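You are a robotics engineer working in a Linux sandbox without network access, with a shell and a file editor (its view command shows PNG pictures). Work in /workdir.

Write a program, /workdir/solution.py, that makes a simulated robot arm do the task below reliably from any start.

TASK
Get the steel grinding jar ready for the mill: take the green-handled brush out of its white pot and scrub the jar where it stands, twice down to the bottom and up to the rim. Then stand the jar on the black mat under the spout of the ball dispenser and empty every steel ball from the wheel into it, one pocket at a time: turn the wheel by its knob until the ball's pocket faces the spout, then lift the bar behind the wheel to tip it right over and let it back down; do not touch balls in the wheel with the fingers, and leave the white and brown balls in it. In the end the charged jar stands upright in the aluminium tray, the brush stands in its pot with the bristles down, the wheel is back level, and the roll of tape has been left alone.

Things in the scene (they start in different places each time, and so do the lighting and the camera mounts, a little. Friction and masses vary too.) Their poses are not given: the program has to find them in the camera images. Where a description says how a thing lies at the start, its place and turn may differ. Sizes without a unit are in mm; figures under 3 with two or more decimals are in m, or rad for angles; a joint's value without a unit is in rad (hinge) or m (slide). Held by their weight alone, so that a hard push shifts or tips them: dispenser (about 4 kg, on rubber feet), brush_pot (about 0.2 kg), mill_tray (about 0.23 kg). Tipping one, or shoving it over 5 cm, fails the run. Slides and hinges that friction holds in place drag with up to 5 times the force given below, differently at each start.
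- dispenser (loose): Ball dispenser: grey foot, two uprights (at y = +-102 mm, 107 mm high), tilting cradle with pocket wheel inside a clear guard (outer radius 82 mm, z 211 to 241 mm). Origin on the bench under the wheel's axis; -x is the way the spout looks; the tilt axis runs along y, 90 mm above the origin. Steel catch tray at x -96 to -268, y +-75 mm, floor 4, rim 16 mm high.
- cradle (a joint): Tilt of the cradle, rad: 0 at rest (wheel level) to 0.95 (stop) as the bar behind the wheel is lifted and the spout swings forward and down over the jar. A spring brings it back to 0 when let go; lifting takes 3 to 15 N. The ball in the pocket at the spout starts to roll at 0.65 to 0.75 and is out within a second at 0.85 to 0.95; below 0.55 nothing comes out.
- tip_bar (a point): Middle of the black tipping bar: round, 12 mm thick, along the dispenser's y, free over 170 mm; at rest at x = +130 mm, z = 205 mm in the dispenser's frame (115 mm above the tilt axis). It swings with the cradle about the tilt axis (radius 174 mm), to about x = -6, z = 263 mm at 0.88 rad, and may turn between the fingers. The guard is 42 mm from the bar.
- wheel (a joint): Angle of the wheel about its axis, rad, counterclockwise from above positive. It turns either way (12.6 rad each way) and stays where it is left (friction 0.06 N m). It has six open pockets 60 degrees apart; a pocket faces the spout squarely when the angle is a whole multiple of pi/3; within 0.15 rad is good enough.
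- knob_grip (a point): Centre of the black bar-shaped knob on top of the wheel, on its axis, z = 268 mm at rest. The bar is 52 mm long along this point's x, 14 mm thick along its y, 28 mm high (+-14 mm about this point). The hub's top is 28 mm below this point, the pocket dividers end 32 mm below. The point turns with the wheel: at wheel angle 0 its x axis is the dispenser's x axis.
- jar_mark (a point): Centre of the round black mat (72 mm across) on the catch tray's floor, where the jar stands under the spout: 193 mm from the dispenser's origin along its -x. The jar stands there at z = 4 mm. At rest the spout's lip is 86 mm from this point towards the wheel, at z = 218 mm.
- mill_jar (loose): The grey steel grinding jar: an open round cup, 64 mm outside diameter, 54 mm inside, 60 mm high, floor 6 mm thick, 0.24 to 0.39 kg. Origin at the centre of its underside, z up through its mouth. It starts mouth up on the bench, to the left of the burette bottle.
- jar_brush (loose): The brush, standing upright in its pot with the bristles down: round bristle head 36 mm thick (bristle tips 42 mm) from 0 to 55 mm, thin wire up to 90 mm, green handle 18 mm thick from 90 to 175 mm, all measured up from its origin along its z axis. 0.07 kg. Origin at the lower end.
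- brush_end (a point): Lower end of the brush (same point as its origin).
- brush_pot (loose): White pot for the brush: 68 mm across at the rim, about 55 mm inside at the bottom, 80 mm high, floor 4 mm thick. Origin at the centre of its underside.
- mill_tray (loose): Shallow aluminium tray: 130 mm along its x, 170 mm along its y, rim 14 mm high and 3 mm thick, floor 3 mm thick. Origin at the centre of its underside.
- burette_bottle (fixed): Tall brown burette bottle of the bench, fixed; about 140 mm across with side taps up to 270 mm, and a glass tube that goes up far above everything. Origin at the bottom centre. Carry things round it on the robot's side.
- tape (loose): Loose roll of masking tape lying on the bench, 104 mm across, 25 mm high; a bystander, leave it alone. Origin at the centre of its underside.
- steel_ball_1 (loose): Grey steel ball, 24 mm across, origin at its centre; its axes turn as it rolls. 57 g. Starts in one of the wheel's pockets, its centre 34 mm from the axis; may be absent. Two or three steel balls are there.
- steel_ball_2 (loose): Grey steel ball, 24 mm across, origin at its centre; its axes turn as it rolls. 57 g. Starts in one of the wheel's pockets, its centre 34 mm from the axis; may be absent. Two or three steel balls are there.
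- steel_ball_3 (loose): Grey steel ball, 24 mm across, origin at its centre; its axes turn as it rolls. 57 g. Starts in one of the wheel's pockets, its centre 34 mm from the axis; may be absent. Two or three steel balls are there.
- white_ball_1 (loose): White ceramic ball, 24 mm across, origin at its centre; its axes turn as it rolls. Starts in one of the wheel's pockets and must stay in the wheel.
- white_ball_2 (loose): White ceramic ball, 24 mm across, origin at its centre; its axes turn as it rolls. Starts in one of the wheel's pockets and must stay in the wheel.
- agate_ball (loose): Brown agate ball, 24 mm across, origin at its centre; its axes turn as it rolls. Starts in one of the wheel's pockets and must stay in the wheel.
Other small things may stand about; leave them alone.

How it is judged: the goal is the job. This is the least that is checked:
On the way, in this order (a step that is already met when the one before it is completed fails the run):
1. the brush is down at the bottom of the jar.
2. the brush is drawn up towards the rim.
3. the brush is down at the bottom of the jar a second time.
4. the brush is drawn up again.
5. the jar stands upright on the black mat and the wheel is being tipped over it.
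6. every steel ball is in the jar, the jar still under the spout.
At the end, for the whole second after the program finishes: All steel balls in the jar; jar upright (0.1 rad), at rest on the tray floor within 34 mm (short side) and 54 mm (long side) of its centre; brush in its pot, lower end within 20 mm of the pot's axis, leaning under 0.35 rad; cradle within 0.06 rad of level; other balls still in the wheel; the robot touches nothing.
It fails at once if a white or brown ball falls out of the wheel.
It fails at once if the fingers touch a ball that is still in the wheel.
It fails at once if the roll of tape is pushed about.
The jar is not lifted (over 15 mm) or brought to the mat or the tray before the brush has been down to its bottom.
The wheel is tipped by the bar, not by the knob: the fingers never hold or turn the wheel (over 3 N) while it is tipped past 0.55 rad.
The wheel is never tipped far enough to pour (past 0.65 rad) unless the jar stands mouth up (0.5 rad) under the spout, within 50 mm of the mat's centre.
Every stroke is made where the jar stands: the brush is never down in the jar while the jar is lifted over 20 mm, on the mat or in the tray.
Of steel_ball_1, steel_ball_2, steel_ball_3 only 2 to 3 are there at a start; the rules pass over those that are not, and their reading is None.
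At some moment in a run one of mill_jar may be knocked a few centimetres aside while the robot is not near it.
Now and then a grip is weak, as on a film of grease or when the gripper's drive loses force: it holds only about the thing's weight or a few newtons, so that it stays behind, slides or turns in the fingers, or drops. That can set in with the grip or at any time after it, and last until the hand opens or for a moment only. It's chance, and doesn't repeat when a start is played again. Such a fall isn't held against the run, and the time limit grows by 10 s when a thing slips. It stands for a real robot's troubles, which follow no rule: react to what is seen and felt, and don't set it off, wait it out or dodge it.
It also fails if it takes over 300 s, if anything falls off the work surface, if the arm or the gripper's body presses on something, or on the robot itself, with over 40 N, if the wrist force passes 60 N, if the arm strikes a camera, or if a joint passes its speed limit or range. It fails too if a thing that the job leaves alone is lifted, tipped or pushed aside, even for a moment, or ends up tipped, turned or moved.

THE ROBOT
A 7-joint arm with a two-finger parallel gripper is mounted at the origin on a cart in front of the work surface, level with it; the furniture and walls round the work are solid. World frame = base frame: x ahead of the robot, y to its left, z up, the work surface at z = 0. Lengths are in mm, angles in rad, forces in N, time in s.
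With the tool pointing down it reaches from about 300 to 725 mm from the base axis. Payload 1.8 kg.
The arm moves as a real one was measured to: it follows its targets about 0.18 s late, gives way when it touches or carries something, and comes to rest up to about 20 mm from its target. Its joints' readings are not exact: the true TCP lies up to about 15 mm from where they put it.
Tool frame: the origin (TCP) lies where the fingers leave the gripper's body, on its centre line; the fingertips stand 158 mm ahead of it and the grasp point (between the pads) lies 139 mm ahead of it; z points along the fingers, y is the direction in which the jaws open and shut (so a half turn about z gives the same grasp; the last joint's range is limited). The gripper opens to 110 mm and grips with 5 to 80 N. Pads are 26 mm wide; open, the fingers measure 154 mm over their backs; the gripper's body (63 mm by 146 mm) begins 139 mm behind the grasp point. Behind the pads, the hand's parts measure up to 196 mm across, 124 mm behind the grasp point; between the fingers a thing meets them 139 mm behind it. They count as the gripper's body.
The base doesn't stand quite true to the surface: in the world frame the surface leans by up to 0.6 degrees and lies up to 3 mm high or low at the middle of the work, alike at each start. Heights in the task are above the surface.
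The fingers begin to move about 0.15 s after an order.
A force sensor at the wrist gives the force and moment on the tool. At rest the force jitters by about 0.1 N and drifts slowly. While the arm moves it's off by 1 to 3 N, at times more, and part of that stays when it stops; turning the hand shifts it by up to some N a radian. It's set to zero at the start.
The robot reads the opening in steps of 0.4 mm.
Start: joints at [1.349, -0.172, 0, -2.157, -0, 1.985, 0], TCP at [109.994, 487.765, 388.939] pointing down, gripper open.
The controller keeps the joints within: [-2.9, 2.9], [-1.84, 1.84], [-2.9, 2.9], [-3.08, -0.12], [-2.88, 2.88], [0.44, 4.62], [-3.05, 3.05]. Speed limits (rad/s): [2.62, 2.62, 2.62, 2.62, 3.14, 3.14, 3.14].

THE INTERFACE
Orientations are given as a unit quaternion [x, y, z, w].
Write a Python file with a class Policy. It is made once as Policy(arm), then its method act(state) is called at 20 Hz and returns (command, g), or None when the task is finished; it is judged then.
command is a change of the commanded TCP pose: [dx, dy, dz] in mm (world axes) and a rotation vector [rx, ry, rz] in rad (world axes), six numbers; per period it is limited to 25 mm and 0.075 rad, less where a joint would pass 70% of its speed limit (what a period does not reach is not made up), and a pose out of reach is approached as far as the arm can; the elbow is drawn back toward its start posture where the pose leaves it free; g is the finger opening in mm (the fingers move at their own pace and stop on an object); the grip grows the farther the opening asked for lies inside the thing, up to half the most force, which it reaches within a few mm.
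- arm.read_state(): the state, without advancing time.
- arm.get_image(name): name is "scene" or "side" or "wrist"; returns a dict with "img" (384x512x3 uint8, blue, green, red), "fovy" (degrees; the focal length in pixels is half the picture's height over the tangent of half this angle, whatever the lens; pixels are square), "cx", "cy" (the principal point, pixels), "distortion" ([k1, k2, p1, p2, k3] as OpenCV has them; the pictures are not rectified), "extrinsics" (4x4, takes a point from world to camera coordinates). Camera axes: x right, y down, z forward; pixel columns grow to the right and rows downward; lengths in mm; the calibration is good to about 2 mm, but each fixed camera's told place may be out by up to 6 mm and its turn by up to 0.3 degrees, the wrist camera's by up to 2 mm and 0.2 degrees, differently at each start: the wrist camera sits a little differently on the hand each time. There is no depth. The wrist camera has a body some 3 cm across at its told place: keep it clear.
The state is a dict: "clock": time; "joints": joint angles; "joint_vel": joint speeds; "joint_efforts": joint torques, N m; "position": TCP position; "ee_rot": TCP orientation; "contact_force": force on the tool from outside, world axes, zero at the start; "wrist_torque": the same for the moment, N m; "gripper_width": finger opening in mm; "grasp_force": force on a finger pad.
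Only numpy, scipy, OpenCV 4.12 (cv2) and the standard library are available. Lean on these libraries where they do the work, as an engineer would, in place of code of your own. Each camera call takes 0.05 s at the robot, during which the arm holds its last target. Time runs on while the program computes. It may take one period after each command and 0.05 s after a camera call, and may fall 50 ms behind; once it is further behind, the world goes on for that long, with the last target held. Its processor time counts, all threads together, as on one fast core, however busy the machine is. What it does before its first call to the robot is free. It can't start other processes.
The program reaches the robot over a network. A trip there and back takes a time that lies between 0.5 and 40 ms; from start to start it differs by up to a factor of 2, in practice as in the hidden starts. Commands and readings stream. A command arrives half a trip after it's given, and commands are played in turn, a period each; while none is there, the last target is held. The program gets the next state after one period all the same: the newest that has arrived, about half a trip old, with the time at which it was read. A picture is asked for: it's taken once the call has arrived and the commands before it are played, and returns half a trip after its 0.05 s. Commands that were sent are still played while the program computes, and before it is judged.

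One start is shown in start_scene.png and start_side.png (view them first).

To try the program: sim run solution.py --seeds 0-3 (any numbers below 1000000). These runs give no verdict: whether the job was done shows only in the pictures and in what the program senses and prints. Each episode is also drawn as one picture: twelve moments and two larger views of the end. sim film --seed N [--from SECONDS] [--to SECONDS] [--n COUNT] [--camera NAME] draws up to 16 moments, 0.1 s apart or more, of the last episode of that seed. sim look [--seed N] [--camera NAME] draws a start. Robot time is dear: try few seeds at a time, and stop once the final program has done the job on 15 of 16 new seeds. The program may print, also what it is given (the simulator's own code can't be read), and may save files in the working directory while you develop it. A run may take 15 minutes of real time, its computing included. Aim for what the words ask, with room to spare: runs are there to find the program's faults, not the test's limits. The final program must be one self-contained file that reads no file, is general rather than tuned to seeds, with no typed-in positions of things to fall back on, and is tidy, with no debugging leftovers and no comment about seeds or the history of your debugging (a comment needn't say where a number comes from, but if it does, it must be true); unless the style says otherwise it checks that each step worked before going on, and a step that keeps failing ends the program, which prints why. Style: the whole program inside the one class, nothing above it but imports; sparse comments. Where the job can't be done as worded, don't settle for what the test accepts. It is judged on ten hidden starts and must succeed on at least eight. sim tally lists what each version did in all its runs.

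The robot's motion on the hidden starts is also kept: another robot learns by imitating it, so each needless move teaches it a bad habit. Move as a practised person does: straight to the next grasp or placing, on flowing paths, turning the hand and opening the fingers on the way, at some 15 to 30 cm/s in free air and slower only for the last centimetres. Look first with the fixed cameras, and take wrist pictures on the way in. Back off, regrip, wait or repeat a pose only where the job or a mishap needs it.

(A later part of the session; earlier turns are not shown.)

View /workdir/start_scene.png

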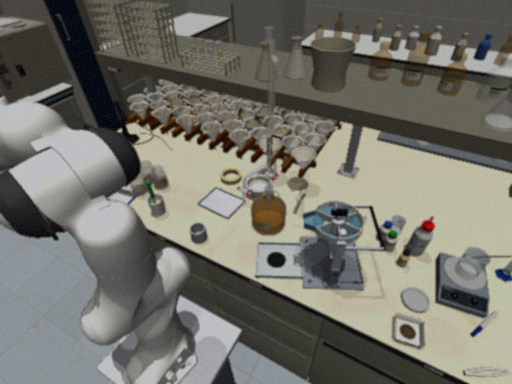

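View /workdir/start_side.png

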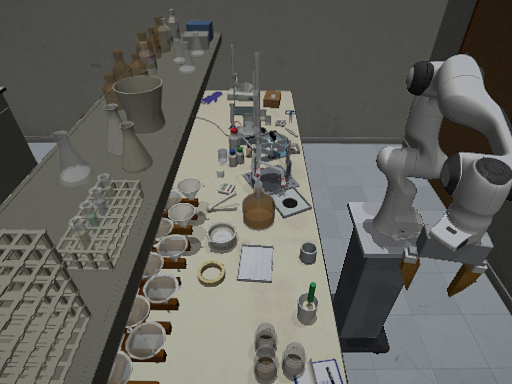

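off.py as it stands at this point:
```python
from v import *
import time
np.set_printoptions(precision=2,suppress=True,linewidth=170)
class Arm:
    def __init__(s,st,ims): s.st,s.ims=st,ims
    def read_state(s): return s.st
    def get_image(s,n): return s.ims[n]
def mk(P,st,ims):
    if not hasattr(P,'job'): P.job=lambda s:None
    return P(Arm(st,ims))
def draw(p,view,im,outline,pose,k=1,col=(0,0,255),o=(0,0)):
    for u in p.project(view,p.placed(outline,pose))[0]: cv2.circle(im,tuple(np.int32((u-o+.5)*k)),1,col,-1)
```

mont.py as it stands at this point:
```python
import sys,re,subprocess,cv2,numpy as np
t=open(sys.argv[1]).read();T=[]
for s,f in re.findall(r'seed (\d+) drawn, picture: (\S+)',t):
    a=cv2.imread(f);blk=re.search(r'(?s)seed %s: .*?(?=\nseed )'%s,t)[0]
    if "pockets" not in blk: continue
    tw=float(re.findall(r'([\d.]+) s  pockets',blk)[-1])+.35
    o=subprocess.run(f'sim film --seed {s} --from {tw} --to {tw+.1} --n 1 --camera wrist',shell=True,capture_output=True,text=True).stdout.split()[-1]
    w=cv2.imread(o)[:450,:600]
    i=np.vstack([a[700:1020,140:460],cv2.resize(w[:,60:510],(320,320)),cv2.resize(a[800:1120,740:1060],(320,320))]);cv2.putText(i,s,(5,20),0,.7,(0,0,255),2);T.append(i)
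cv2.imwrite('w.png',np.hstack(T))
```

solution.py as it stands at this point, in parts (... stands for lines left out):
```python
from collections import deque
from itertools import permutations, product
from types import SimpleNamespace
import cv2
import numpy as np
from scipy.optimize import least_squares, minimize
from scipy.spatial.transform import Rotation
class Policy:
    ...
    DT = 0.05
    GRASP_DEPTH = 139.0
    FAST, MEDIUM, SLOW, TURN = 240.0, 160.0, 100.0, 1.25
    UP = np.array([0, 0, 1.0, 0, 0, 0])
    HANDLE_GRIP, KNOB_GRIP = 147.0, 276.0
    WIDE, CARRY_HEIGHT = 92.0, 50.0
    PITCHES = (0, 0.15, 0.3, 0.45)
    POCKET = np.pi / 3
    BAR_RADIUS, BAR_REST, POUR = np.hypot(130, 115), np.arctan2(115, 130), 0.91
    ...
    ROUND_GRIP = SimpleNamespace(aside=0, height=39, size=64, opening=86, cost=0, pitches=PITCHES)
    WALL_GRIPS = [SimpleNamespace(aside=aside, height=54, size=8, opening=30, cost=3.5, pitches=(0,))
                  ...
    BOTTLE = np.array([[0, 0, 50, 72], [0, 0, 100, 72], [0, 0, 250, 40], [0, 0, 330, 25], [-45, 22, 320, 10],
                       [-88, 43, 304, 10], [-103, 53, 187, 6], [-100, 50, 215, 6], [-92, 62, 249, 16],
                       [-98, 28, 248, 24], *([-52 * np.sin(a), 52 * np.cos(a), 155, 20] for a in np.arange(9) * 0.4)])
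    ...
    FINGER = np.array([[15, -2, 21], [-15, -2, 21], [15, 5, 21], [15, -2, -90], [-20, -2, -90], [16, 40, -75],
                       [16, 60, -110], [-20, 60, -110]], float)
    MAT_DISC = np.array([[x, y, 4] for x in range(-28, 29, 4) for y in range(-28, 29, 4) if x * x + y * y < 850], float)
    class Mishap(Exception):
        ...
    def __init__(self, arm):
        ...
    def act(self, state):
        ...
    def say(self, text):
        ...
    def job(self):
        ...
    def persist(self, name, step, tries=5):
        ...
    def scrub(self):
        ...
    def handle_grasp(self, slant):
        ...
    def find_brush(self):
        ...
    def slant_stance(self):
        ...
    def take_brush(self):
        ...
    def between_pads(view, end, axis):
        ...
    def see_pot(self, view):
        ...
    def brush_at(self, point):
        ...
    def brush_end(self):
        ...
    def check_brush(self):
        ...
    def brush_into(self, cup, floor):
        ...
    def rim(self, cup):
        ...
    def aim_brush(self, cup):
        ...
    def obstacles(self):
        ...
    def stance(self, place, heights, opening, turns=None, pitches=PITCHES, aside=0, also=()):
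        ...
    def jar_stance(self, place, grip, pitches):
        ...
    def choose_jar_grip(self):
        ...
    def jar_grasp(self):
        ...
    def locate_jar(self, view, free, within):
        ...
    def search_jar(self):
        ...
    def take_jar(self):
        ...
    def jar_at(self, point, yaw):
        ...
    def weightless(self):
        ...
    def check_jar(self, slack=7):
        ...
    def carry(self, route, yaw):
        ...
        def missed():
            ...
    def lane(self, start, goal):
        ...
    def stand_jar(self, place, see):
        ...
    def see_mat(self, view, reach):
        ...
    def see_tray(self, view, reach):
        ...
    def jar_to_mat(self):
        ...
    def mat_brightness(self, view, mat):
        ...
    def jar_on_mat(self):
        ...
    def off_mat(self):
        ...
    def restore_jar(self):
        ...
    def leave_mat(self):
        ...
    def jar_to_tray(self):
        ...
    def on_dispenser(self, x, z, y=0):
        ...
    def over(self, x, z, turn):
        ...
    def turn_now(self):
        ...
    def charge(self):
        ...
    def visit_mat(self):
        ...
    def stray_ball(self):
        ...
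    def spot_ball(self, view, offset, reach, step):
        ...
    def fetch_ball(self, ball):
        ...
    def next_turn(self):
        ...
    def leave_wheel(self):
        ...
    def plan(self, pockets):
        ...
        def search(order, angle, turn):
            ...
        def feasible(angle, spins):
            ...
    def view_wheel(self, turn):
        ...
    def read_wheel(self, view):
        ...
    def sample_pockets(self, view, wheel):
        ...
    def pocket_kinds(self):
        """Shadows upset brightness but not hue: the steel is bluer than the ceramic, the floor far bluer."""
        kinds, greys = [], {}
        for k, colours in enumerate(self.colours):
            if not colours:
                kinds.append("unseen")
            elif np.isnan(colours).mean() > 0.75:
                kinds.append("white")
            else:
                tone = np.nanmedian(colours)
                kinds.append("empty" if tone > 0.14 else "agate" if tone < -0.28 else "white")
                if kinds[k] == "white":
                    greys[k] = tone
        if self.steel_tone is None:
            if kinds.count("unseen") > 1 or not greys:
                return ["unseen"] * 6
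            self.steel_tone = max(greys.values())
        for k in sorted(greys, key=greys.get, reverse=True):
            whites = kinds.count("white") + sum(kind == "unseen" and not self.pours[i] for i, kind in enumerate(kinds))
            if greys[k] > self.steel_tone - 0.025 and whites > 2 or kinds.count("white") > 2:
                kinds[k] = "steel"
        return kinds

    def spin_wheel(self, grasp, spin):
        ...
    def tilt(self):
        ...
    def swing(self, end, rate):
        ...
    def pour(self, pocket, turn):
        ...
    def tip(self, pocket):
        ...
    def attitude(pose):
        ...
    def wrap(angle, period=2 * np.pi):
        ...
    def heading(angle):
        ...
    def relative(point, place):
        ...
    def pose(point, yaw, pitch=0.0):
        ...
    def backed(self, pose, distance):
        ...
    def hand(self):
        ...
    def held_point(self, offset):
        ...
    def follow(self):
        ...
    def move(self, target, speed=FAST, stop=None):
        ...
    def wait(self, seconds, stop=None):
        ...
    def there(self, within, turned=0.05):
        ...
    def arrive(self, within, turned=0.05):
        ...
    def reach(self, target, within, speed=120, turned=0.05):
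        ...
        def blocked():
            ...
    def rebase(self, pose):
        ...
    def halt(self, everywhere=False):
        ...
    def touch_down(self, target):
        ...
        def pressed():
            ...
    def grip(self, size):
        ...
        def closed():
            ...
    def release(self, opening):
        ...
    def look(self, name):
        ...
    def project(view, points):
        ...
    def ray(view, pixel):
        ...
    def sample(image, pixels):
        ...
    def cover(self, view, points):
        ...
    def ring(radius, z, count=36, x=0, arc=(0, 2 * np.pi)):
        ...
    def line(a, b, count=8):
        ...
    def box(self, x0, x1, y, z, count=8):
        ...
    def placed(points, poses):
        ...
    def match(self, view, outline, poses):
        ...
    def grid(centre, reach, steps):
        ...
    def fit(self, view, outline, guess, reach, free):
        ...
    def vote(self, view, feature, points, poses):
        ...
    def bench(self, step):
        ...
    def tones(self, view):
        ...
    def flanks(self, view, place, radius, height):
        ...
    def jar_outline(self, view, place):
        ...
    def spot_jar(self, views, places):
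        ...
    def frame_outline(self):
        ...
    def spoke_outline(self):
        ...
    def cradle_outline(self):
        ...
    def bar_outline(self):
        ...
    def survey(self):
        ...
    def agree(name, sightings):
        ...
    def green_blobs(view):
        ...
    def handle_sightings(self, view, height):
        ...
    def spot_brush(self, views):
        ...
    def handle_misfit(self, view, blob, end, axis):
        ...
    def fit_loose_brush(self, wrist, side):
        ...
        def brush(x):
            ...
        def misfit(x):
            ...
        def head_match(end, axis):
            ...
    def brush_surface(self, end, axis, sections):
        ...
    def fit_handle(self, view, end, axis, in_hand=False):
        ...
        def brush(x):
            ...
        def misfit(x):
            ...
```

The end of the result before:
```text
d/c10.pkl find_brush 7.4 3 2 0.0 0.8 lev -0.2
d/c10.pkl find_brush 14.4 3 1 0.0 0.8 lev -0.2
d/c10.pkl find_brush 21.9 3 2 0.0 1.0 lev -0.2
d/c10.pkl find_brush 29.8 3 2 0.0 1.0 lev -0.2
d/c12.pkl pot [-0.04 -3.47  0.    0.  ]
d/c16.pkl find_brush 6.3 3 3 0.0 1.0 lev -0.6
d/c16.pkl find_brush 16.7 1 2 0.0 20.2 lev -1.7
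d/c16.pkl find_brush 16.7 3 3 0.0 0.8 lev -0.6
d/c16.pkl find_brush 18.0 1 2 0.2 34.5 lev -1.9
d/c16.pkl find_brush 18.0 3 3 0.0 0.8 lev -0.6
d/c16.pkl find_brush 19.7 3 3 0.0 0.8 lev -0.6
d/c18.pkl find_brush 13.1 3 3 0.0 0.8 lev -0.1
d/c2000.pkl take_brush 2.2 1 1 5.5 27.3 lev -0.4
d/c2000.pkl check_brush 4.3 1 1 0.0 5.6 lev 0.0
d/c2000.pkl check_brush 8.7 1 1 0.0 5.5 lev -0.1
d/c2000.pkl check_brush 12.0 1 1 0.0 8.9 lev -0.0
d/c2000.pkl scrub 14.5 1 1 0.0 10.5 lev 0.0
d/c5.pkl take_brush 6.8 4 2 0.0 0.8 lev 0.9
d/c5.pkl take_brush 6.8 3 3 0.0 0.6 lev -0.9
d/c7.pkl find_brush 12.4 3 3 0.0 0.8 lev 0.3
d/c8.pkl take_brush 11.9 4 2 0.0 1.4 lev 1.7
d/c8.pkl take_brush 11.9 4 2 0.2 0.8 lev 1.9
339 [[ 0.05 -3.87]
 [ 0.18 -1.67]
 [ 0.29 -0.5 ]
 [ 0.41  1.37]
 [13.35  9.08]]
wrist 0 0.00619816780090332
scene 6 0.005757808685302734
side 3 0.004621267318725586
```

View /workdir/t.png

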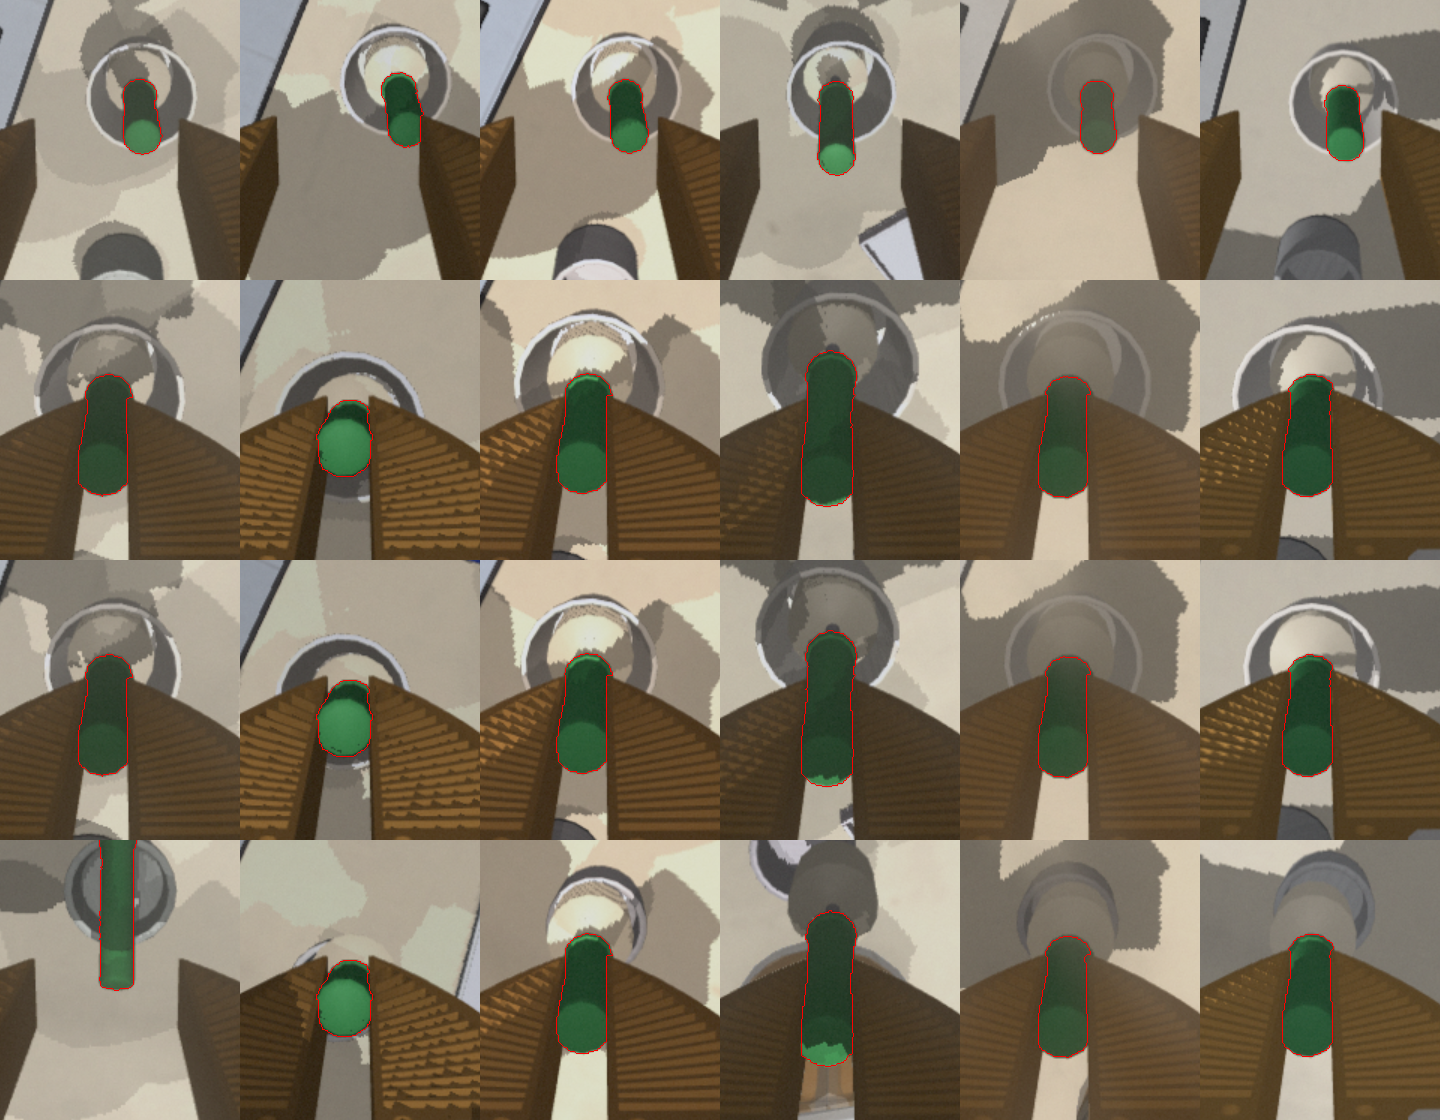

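```bash
cd /workdir && cat > t23.py <<'E'
import pickle,numpy as np,io,contextlib,sys,dev
for s in (2000,22):
    log,ims=pickle.load(open(f'd/c{s}.pkl','rb'));it=iter(ims)
    class A:
        def read_state(_): return log[0][0]
        def get_image(_,n): x=next(it);assert x[1]==n;return x[3]
    class Q(dev._P):
        def say(p,t):pass
        def sample_pockets(p,v,w):
            n=[len(c) for c in p.colours];super().sample_pockets(v,w)
            print(s,'%.0f'%p.state['clock'],[round(1000*np.nanmedian(c[k:])) if len(c)>k and np.isfinite(c[k:]).any() else None for c,k in zip(p.colours,n)],p.pocket_kinds())
    p=Q(A())
    for l in log:
        if p.act(l[0]) is None: break
E
python3 t23.py
```

```text
2000 24 [154, -117, -41, None, -103, -334] ['empty', 'white', 'steel', 'unseen', 'white', 'agate']
2000 40 [168, -102, -38, None, -109, -554] ['empty', 'white', 'steel', 'unseen', 'white', 'agate']
2000 40 [190, -92, -47, None, -110, -423] ['empty', 'white', 'steel', 'unseen', 'white', 'agate']
2000 48 [163, -100, 189, None, -118, -503] ['empty', 'white', 'empty', 'unseen', 'white', 'agate']
2000 49 [171, -110, 166, -41, -113, -430] ['empty', 'white', 'empty', 'steel', 'white', 'agate']
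2000 50 [192, -101, 176, None, -108, -522] ['empty', 'white', 'empty', 'steel', 'white', 'agate']
2000 55 [189, -105, 174, None, None, -655] ['empty', 'white', 'empty', 'steel', 'white', 'agate']
2000 62 [191, -90, 149, 195, None, None] ['empty', 'white', 'empty', 'empty', 'white', 'agate']
22 27 [266, -1012, 0, None, 0, -93] ['empty', 'agate', 'steel', 'unseen', 'steel', 'white']
22 33 [273, -1036, 0, None, None, -93] ['empty', 'agate', 'steel', 'unseen', 'steel', 'white']
22 41 [267, -1030, 0, None, 275, -93] ['empty', 'agate', 'steel', 'unseen', 'empty', 'white']
22 46 [260, -995, 0, None, 262, -93] ['empty', 'agate', 'steel', 'unseen', 'empty', 'white']
22 53 [270, -1014, 271, None, 277, -94] ['empty', 'agate', 'empty', 'unseen', 'empty', 'white']
22 54 [267, -1032, 270, -93, None, -93] ['empty', 'agate', 'empty', 'white', 'empty', 'white']
```

```bash
cd /workdir && cat > t24.py <<'E'
from off import *
import pickle,glob
from solution import Policy
R={}
for f in sorted(glob.glob('d/c[0-9]*.pkl')):
    log,ims=pickle.load(open(f,'rb'));W=[x for x in ims if x[0]=='view_wheel']
    if not W:continue
    p=mk(Policy,log[0][0],{x[1]:x[3] for x in ims[:3]});p.survey();p.mat[:2]+=[2,-10];x=W[0];p.arm.ims['wrist']=x[3];p.state=x[2]
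    if not p.read_wheel(p.look('wrist')):print('no',f);continue
    for k,c in zip(p.pocket_kinds(),p.colours):
        if c and np.isfinite(c).mean()>.25:R.setdefault(k,[]).append(np.nanmedian(c))
for k,v in R.items():print(k,len(v),np.round(1000*np.sort(v))[[0,1,2,len(v)//2,-3,-2,-1]])
E
python3 t24.py
```

```text
steel 66 [-92. -84. -72.  -9.  29.  30.  33.]
white 44 [-155. -154. -145.  -70.  -41.  -30.  -25.]
agate 27 [-1075. -1065. -1061. -1002.  -497.  -463.  -334.]
empty 17 [154. 230. 234. 266. 288. 288. 291.]
```

```bash
cd /workdir && sed -i 's/"empty" if tone > 0.14 else "agate" if tone < -0.28/"empty" if tone > 0.095 else "agate" if tone < -0.24/' solution.py && python3 -m pyflakes solution.py; awk 'length>120' solution.py; md5sum solution.py && sim run solution.py --seeds 3000-3005 > f1.log 2>&1; grep -v drawn f1.log; python3 mont.py f1.log
```

View /workdir/w.png

```text
ecbd2204127d670018f0d405045f2196  solution.py
seed 3000: ran (73.93 s, 0.12 s of it while the program computed)
  peaks (forces smoothed over 0.04 s; joint_speed as a share of its limit): {'wrist_N': 12.7, 'joint_speed': 0.43}
  printed:
     25.5 s  pockets: white, steel, steel, unseen, white, agate
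     37.2 s  pockets: white, empty, steel, unseen, white, agate
     50.6 s  pockets: white, empty, empty, steel, white, agate
     62.7 s  pockets: white, empty, empty, empty, white, agate
     72.6 s  finished
seed 3001: ran (85.69 s, 0.12 s of it while the program computed)
  peaks (forces smoothed over 0.04 s; joint_speed as a share of its limit): {'wrist_N': 12.43, 'joint_speed': 0.42}
  printed:
     23.8 s  pockets: steel, white, steel, unseen, steel, agate
     36.6 s  pockets: unseen, white, steel, white, steel, agate
     50.9 s  pockets: empty, white, steel, white, empty, agate
     57.7 s  the jar has been moved off the mat
     66.1 s  pockets: empty, white, steel, white, empty, agate
     74.5 s  pockets: empty, white, empty, white, empty, agate
     84.4 s  finished
seed 3002: ran (72.75 s, 0.11 s of it while the program computed)
  peaks (forces smoothed over 0.04 s; joint_speed as a share of its limit): {'wrist_N': 9.93, 'joint_speed': 0.42}
  printed:
     24.8 s  pockets: agate, steel, white, unseen, empty, steel
     38.1 s  pockets: agate, empty, white, white, empty, steel
     44.9 s  the jar has been moved off the mat
     53.2 s  pockets: agate, empty, white, white, empty, steel
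     61.4 s  pockets: agate, empty, white, white, empty, empty
     71.5 s  finished
seed 3003: ran (74.63 s, 0.14 s of it while the program computed)
  peaks (forces smoothed over 0.04 s; joint_speed as a share of its limit): {'wrist_N': 14.32, 'joint_speed': 0.41}
  printed:
     25.7 s  pockets: white, steel, agate, unseen, steel, steel
     38.8 s  pockets: white, empty, agate, white, steel, steel
     51.7 s  pockets: white, empty, agate, white, steel, empty
     63.7 s  pockets: white, empty, agate, white, empty, empty
     73.3 s  finished
seed 3004: ran (62.71 s, 0.11 s of it while the program computed)
  peaks (forces smoothed over 0.04 s; joint_speed as a share of its limit): {'wrist_N': 15.44, 'joint_speed': 0.4}
  printed:
     24.5 s  pockets: white, agate, steel, unseen, steel, empty
     38.7 s  pockets: white, agate, steel, unseen, empty, empty
     51.1 s  pockets: white, agate, empty, white, empty, empty
     61.4 s  finished
seed 3005: ran (73.14 s, 0.11 s of it while the program computed)
  peaks (forces smoothed over 0.04 s; joint_speed as a share of its limit): {'wrist_N': 9.23, 'joint_speed': 0.42}
  printed:
     24.9 s  pockets: white, steel, agate, unseen, steel, white
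     38.2 s  pockets: white, empty, agate, empty, steel, white
     45.0 s  the jar has been moved off the mat
     53.2 s  pockets: white, empty, agate, empty, steel, white
     61.9 s  pockets: white, empty, agate, empty, empty, white
     71.8 s  finished
6 run
```

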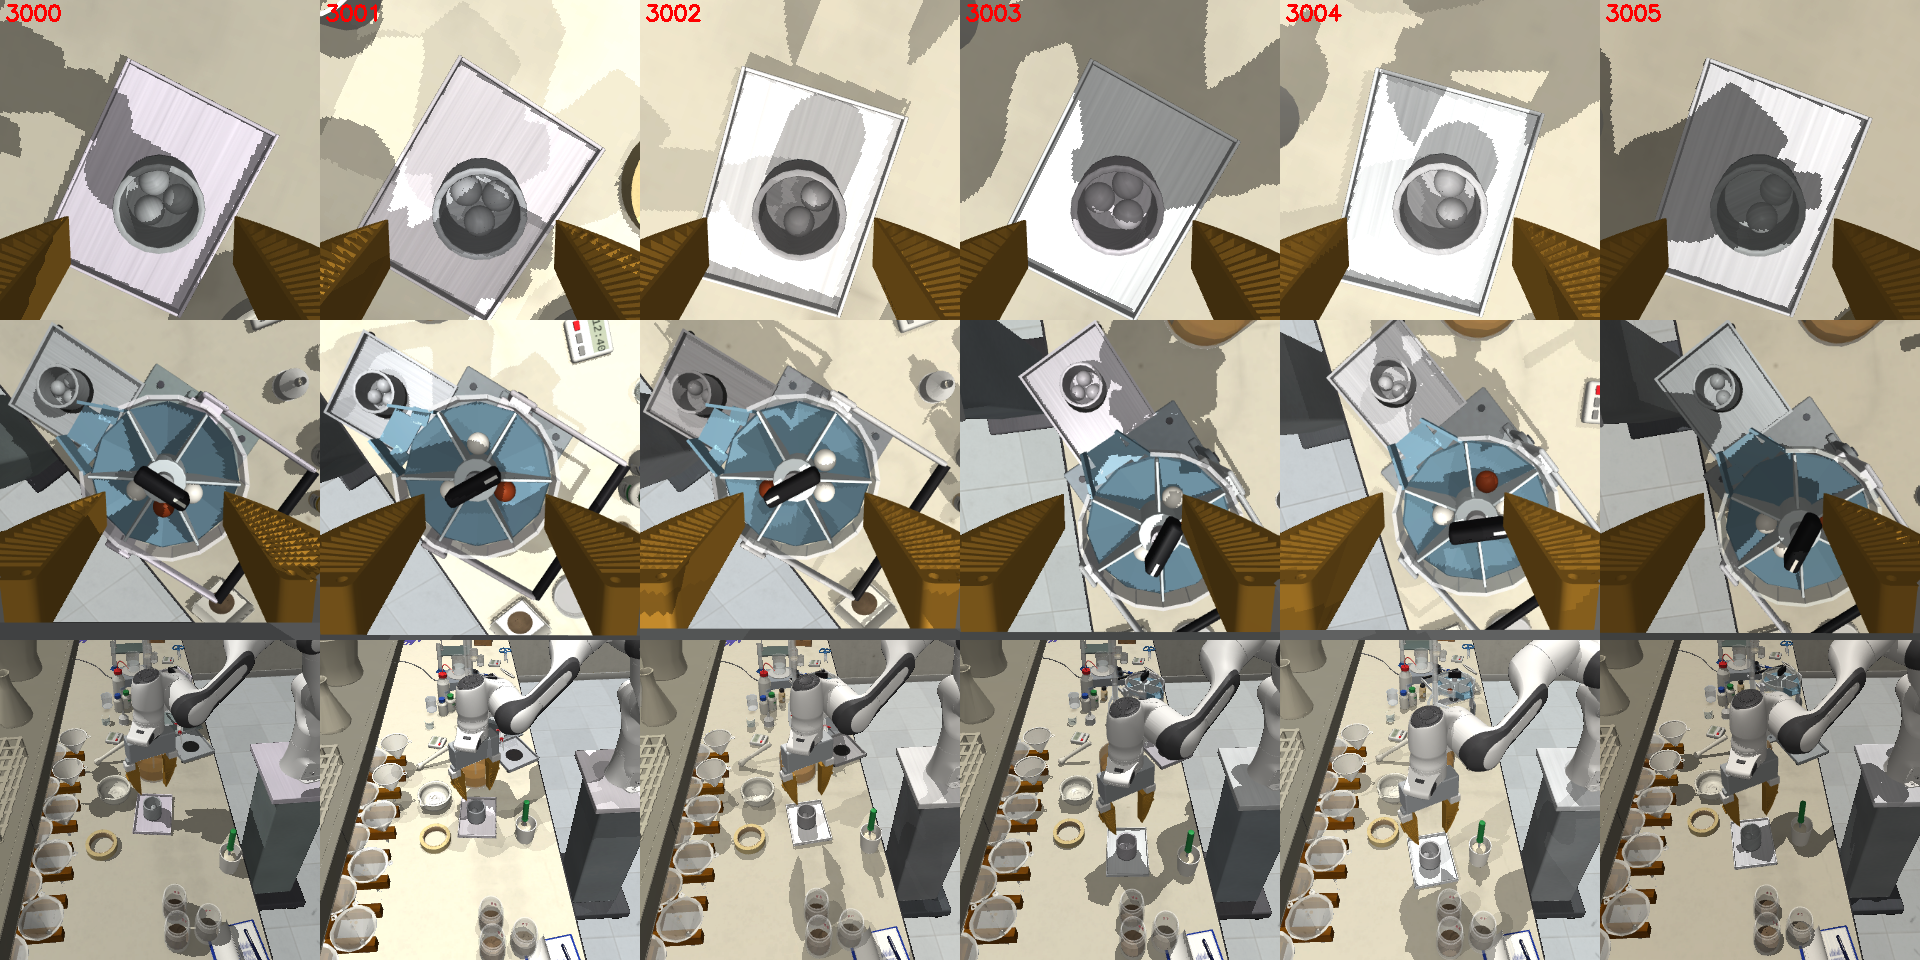

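```bash
cd /workdir && sim run solution.py --seeds 3006-3010 > f2.log 2>&1; grep -v drawn f2.log; python3 mont.py f2.log
```

View /workdir/w.png

```text
seed 3006: ran (85.39 s, 0.14 s of it while the program computed)
  peaks (forces smoothed over 0.04 s; joint_speed as a share of its limit): {'wrist_N': 12.41, 'joint_speed': 0.42}
  printed:
     26.4 s  pockets: steel, white, steel, unseen, white, agate
     28.1 s  the jar has been moved off the mat
     36.3 s  pockets: steel, white, steel, steel, white, agate
     49.5 s  pockets: empty, white, steel, steel, white, agate
     62.0 s  pockets: empty, white, empty, steel, white, agate
     74.1 s  pockets: empty, white, empty, empty, white, agate
     84.1 s  finished
seed 3007: ran (59.88 s, 0.15 s of it while the program computed)
  peaks (forces smoothed over 0.04 s; joint_speed as a share of its limit): {'wrist_N': 12.32, 'joint_speed': 0.42}
  printed:
     23.3 s  pockets: white, steel, white, unseen, agate, empty
     35.3 s  pockets: white, empty, white, steel, agate, empty
     48.4 s  pockets: white, empty, white, empty, agate, empty
     58.6 s  finished
seed 3008: ran (59.2 s, 0.14 s of it while the program computed)
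  peaks (forces smoothed over 0.04 s; joint_speed as a share of its limit): {'wrist_N': 11.88, 'joint_speed': 0.42}
  printed:
     23.8 s  pockets: steel, white, empty, unseen, white, steel
     36.6 s  pockets: unseen, white, empty, agate, white, steel
     48.3 s  pockets: empty, white, empty, agate, white, empty
     57.9 s  finished
seed 3009: ran (81.78 s, 0.12 s of it while the program computed)
  peaks (forces smoothed over 0.04 s; joint_speed as a share of its limit): {'wrist_N': 15.53, 'joint_speed': 0.43}
  printed:
     25.3 s  pockets: steel, white, white, unseen, steel, steel
     35.3 s  pockets: unseen, white, white, agate, steel, steel
     41.3 s  the jar has been moved off the mat
     49.9 s  pockets: unseen, white, white, agate, steel, steel
     58.6 s  pockets: unseen, white, white, agate, steel, empty
     70.7 s  pockets: empty, white, white, agate, empty, empty
     80.5 s  finished
seed 3010: ran (87.18 s, 0.1 s of it while the program computed)
  peaks (forces smoothed over 0.04 s; joint_speed as a share of its limit): {'wrist_N': 13.21, 'joint_speed': 0.4}
  printed:
     25.0 s  pockets: white, white, steel, unseen, agate, steel
     40.0 s  pockets: white, white, empty, steel, agate, steel
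     53.3 s  pockets: white, white, empty, steel, agate, empty
     59.0 s  the jar has been moved off the mat
     67.2 s  pockets: white, white, empty, steel, agate, empty
     75.4 s  pockets: white, white, empty, empty, agate, empty
     85.9 s  finished
5 run
```

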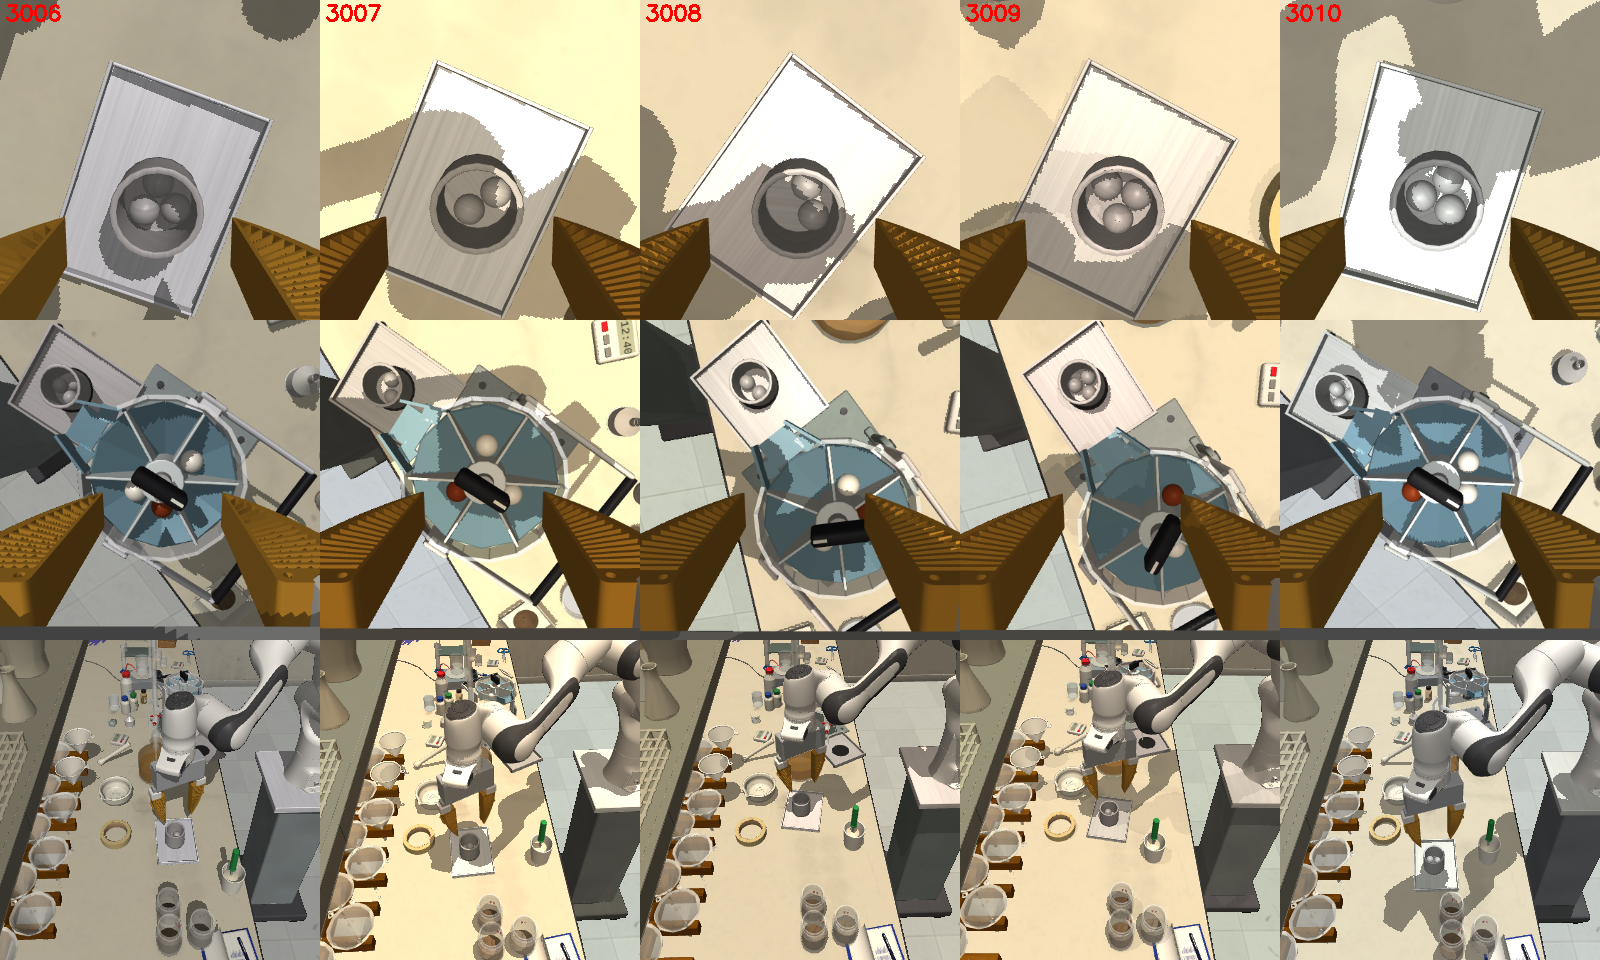

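```bash
cd /workdir && sim run solution.py --seeds 3011-3015 > f3.log 2>&1; grep -v drawn f3.log; python3 mont.py f3.log; sim tally; md5sum solution.py; grep -n -i -e DBG -e seed -e "open(" solution.py; head -12 solution.py; wc -l solution.py
```

View /workdir/w.png

```text
seed 3011: ran (61.38 s, 0.11 s of it while the program computed)
  peaks (forces smoothed over 0.04 s; joint_speed as a share of its limit): {'wrist_N': 13.22, 'joint_speed': 0.42}
  printed:
     23.9 s  pockets: white, steel, agate, unseen, empty, white
     36.3 s  pockets: white, empty, agate, steel, empty, white
     49.6 s  pockets: white, empty, agate, empty, empty, white
     60.1 s  finished
seed 3012: ran (79.15 s, 0.11 s of it while the program computed)
  peaks (forces smoothed over 0.04 s; joint_speed as a share of its limit): {'wrist_N': 12.75, 'joint_speed': 0.42}
  printed:
     24.2 s  pockets: steel, agate, steel, unseen, white, white
     25.8 s  the jar has been moved off the mat
     34.0 s  pockets: steel, agate, steel, steel, white, white
     43.2 s  pockets: empty, agate, steel, steel, white, white
     55.7 s  pockets: empty, agate, empty, steel, white, white
     67.7 s  pockets: empty, agate, empty, empty, white, white
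     77.8 s  finished
seed 3013: ran (66.86 s, 0.11 s of it while the program computed)
  peaks (forces smoothed over 0.04 s; joint_speed as a share of its limit): {'wrist_N': 10.99, 'joint_speed': 0.49}
  printed:
     27.7 s  pockets: white, agate, steel, unseen, empty, steel
     42.7 s  pockets: white, agate, empty, white, empty, steel
     55.8 s  pockets: white, agate, empty, white, empty, empty
     65.6 s  finished
seed 3014: ran (84.21 s, 0.27 s of it while the program computed)
  peaks (forces smoothed over 0.04 s; joint_speed as a share of its limit): {'wrist_N': 28.09, 'joint_speed': 0.45}
  printed:
      4.7 s  scrubbing the jar: the brush slid 10 mm in the fingers
     31.1 s  pockets: white, white, steel, unseen, steel, agate
     45.7 s  pockets: white, white, steel, unseen, empty, agate
     60.3 s  pockets: white, white, empty, steel, empty, agate
     72.7 s  pockets: white, white, empty, empty, empty, agate
     82.9 s  finished
seed 3015: ran (62.02 s, 0.12 s of it while the program computed)
  peaks (forces smoothed over 0.04 s; joint_speed as a share of its limit): {'wrist_N': 10.1, 'joint_speed': 0.41}
  printed:
     24.9 s  pockets: agate, white, empty, unseen, steel, steel
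     39.1 s  pockets: agate, white, empty, white, steel, empty
     51.0 s  pockets: agate, white, empty, white, empty, empty
     60.7 s  finished
5 run
versions 1-8: 84 runs
version 9, dev.py: 4 runs, on seeds 5,7-8,16; peak wrist force 14 N, highest fall 89 mm, largest shift of a thing to be left alone 0 mm
version 10, dev.py: 4 runs, on seeds 7,10,16,18; peak wrist force 34 N, highest fall 90 mm, largest shift of a thing to be left alone 0 mm
version 11, dev.py: 6 runs, on seeds 100-105; peak wrist force 16 N, highest fall 84 mm, largest shift of a thing to be left alone 0 mm
version 12, dev.py: 40 runs, on seeds 200-239; peak wrist force 0 N, highest fall 0 mm, largest shift of a thing to be left alone 0 mm
version 13, dev.py: 4 runs, on seeds 214,229,234-235; peak wrist force 15 N, highest fall 79 mm, largest shift of a thing to be left alone 0 mm
version 14, dev.py: 2 runs, on seeds 214,236; peak wrist force 11 N, highest fall 75 mm, largest shift of a thing to be left alone 0 mm
version 15, solution.py: 6 runs, on seeds 1000-1005; peak wrist force 15 N, highest fall 80 mm, largest shift of a thing to be left alone 0 mm
version 16, dev.py: 3 runs, on seeds 40,44-45; peak wrist force 16 N, highest fall 78 mm, largest shift of a thing to be left alone 0 mm
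version 17, solution.py: 6 runs, on seeds 2000-2005; peak wrist force 17 N, highest fall 79 mm, largest shift of a thing to be left alone 0 mm
version 18, dev.py: 1 runs, on seeds 2000; peak wrist force 14 N, highest fall 0 mm, largest shift of a thing to be left alone 0 mm
version 19, dev.py: 2 runs, on seeds 22,2000; peak wrist force 14 N, highest fall 76 mm, largest shift of a thing to be left alone 0 mm
version 20, solution.py as it stands: 16 runs, on seeds 3000-3015; peak wrist force 28 N, highest fall 88 mm, largest shift of a thing to be left alone 0 mm
ecbd2204127d670018f0d405045f2196  solution.py
from collections import deque
from itertools import permutations, product
from types import SimpleNamespace

import cv2
import numpy as np
from scipy.optimize import least_squares, minimize
from scipy.spatial.transform import Rotation


class Policy:
    """Scrubs the jar, charges it with the steel balls and stands it in the tray.
1292 solution.py
```

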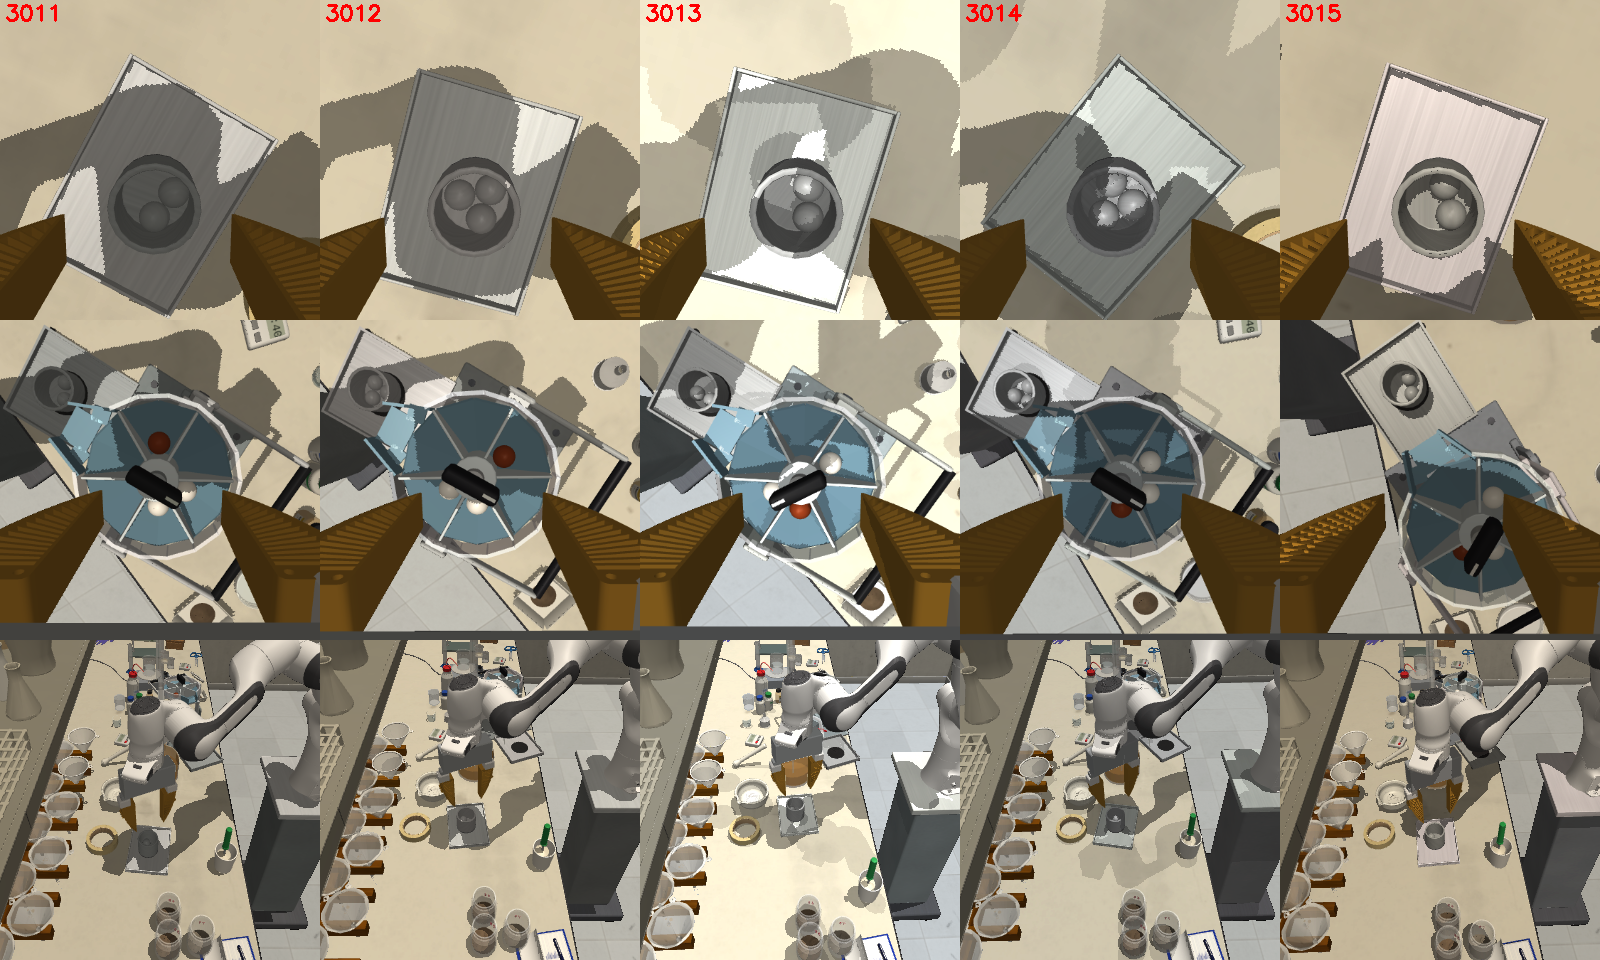

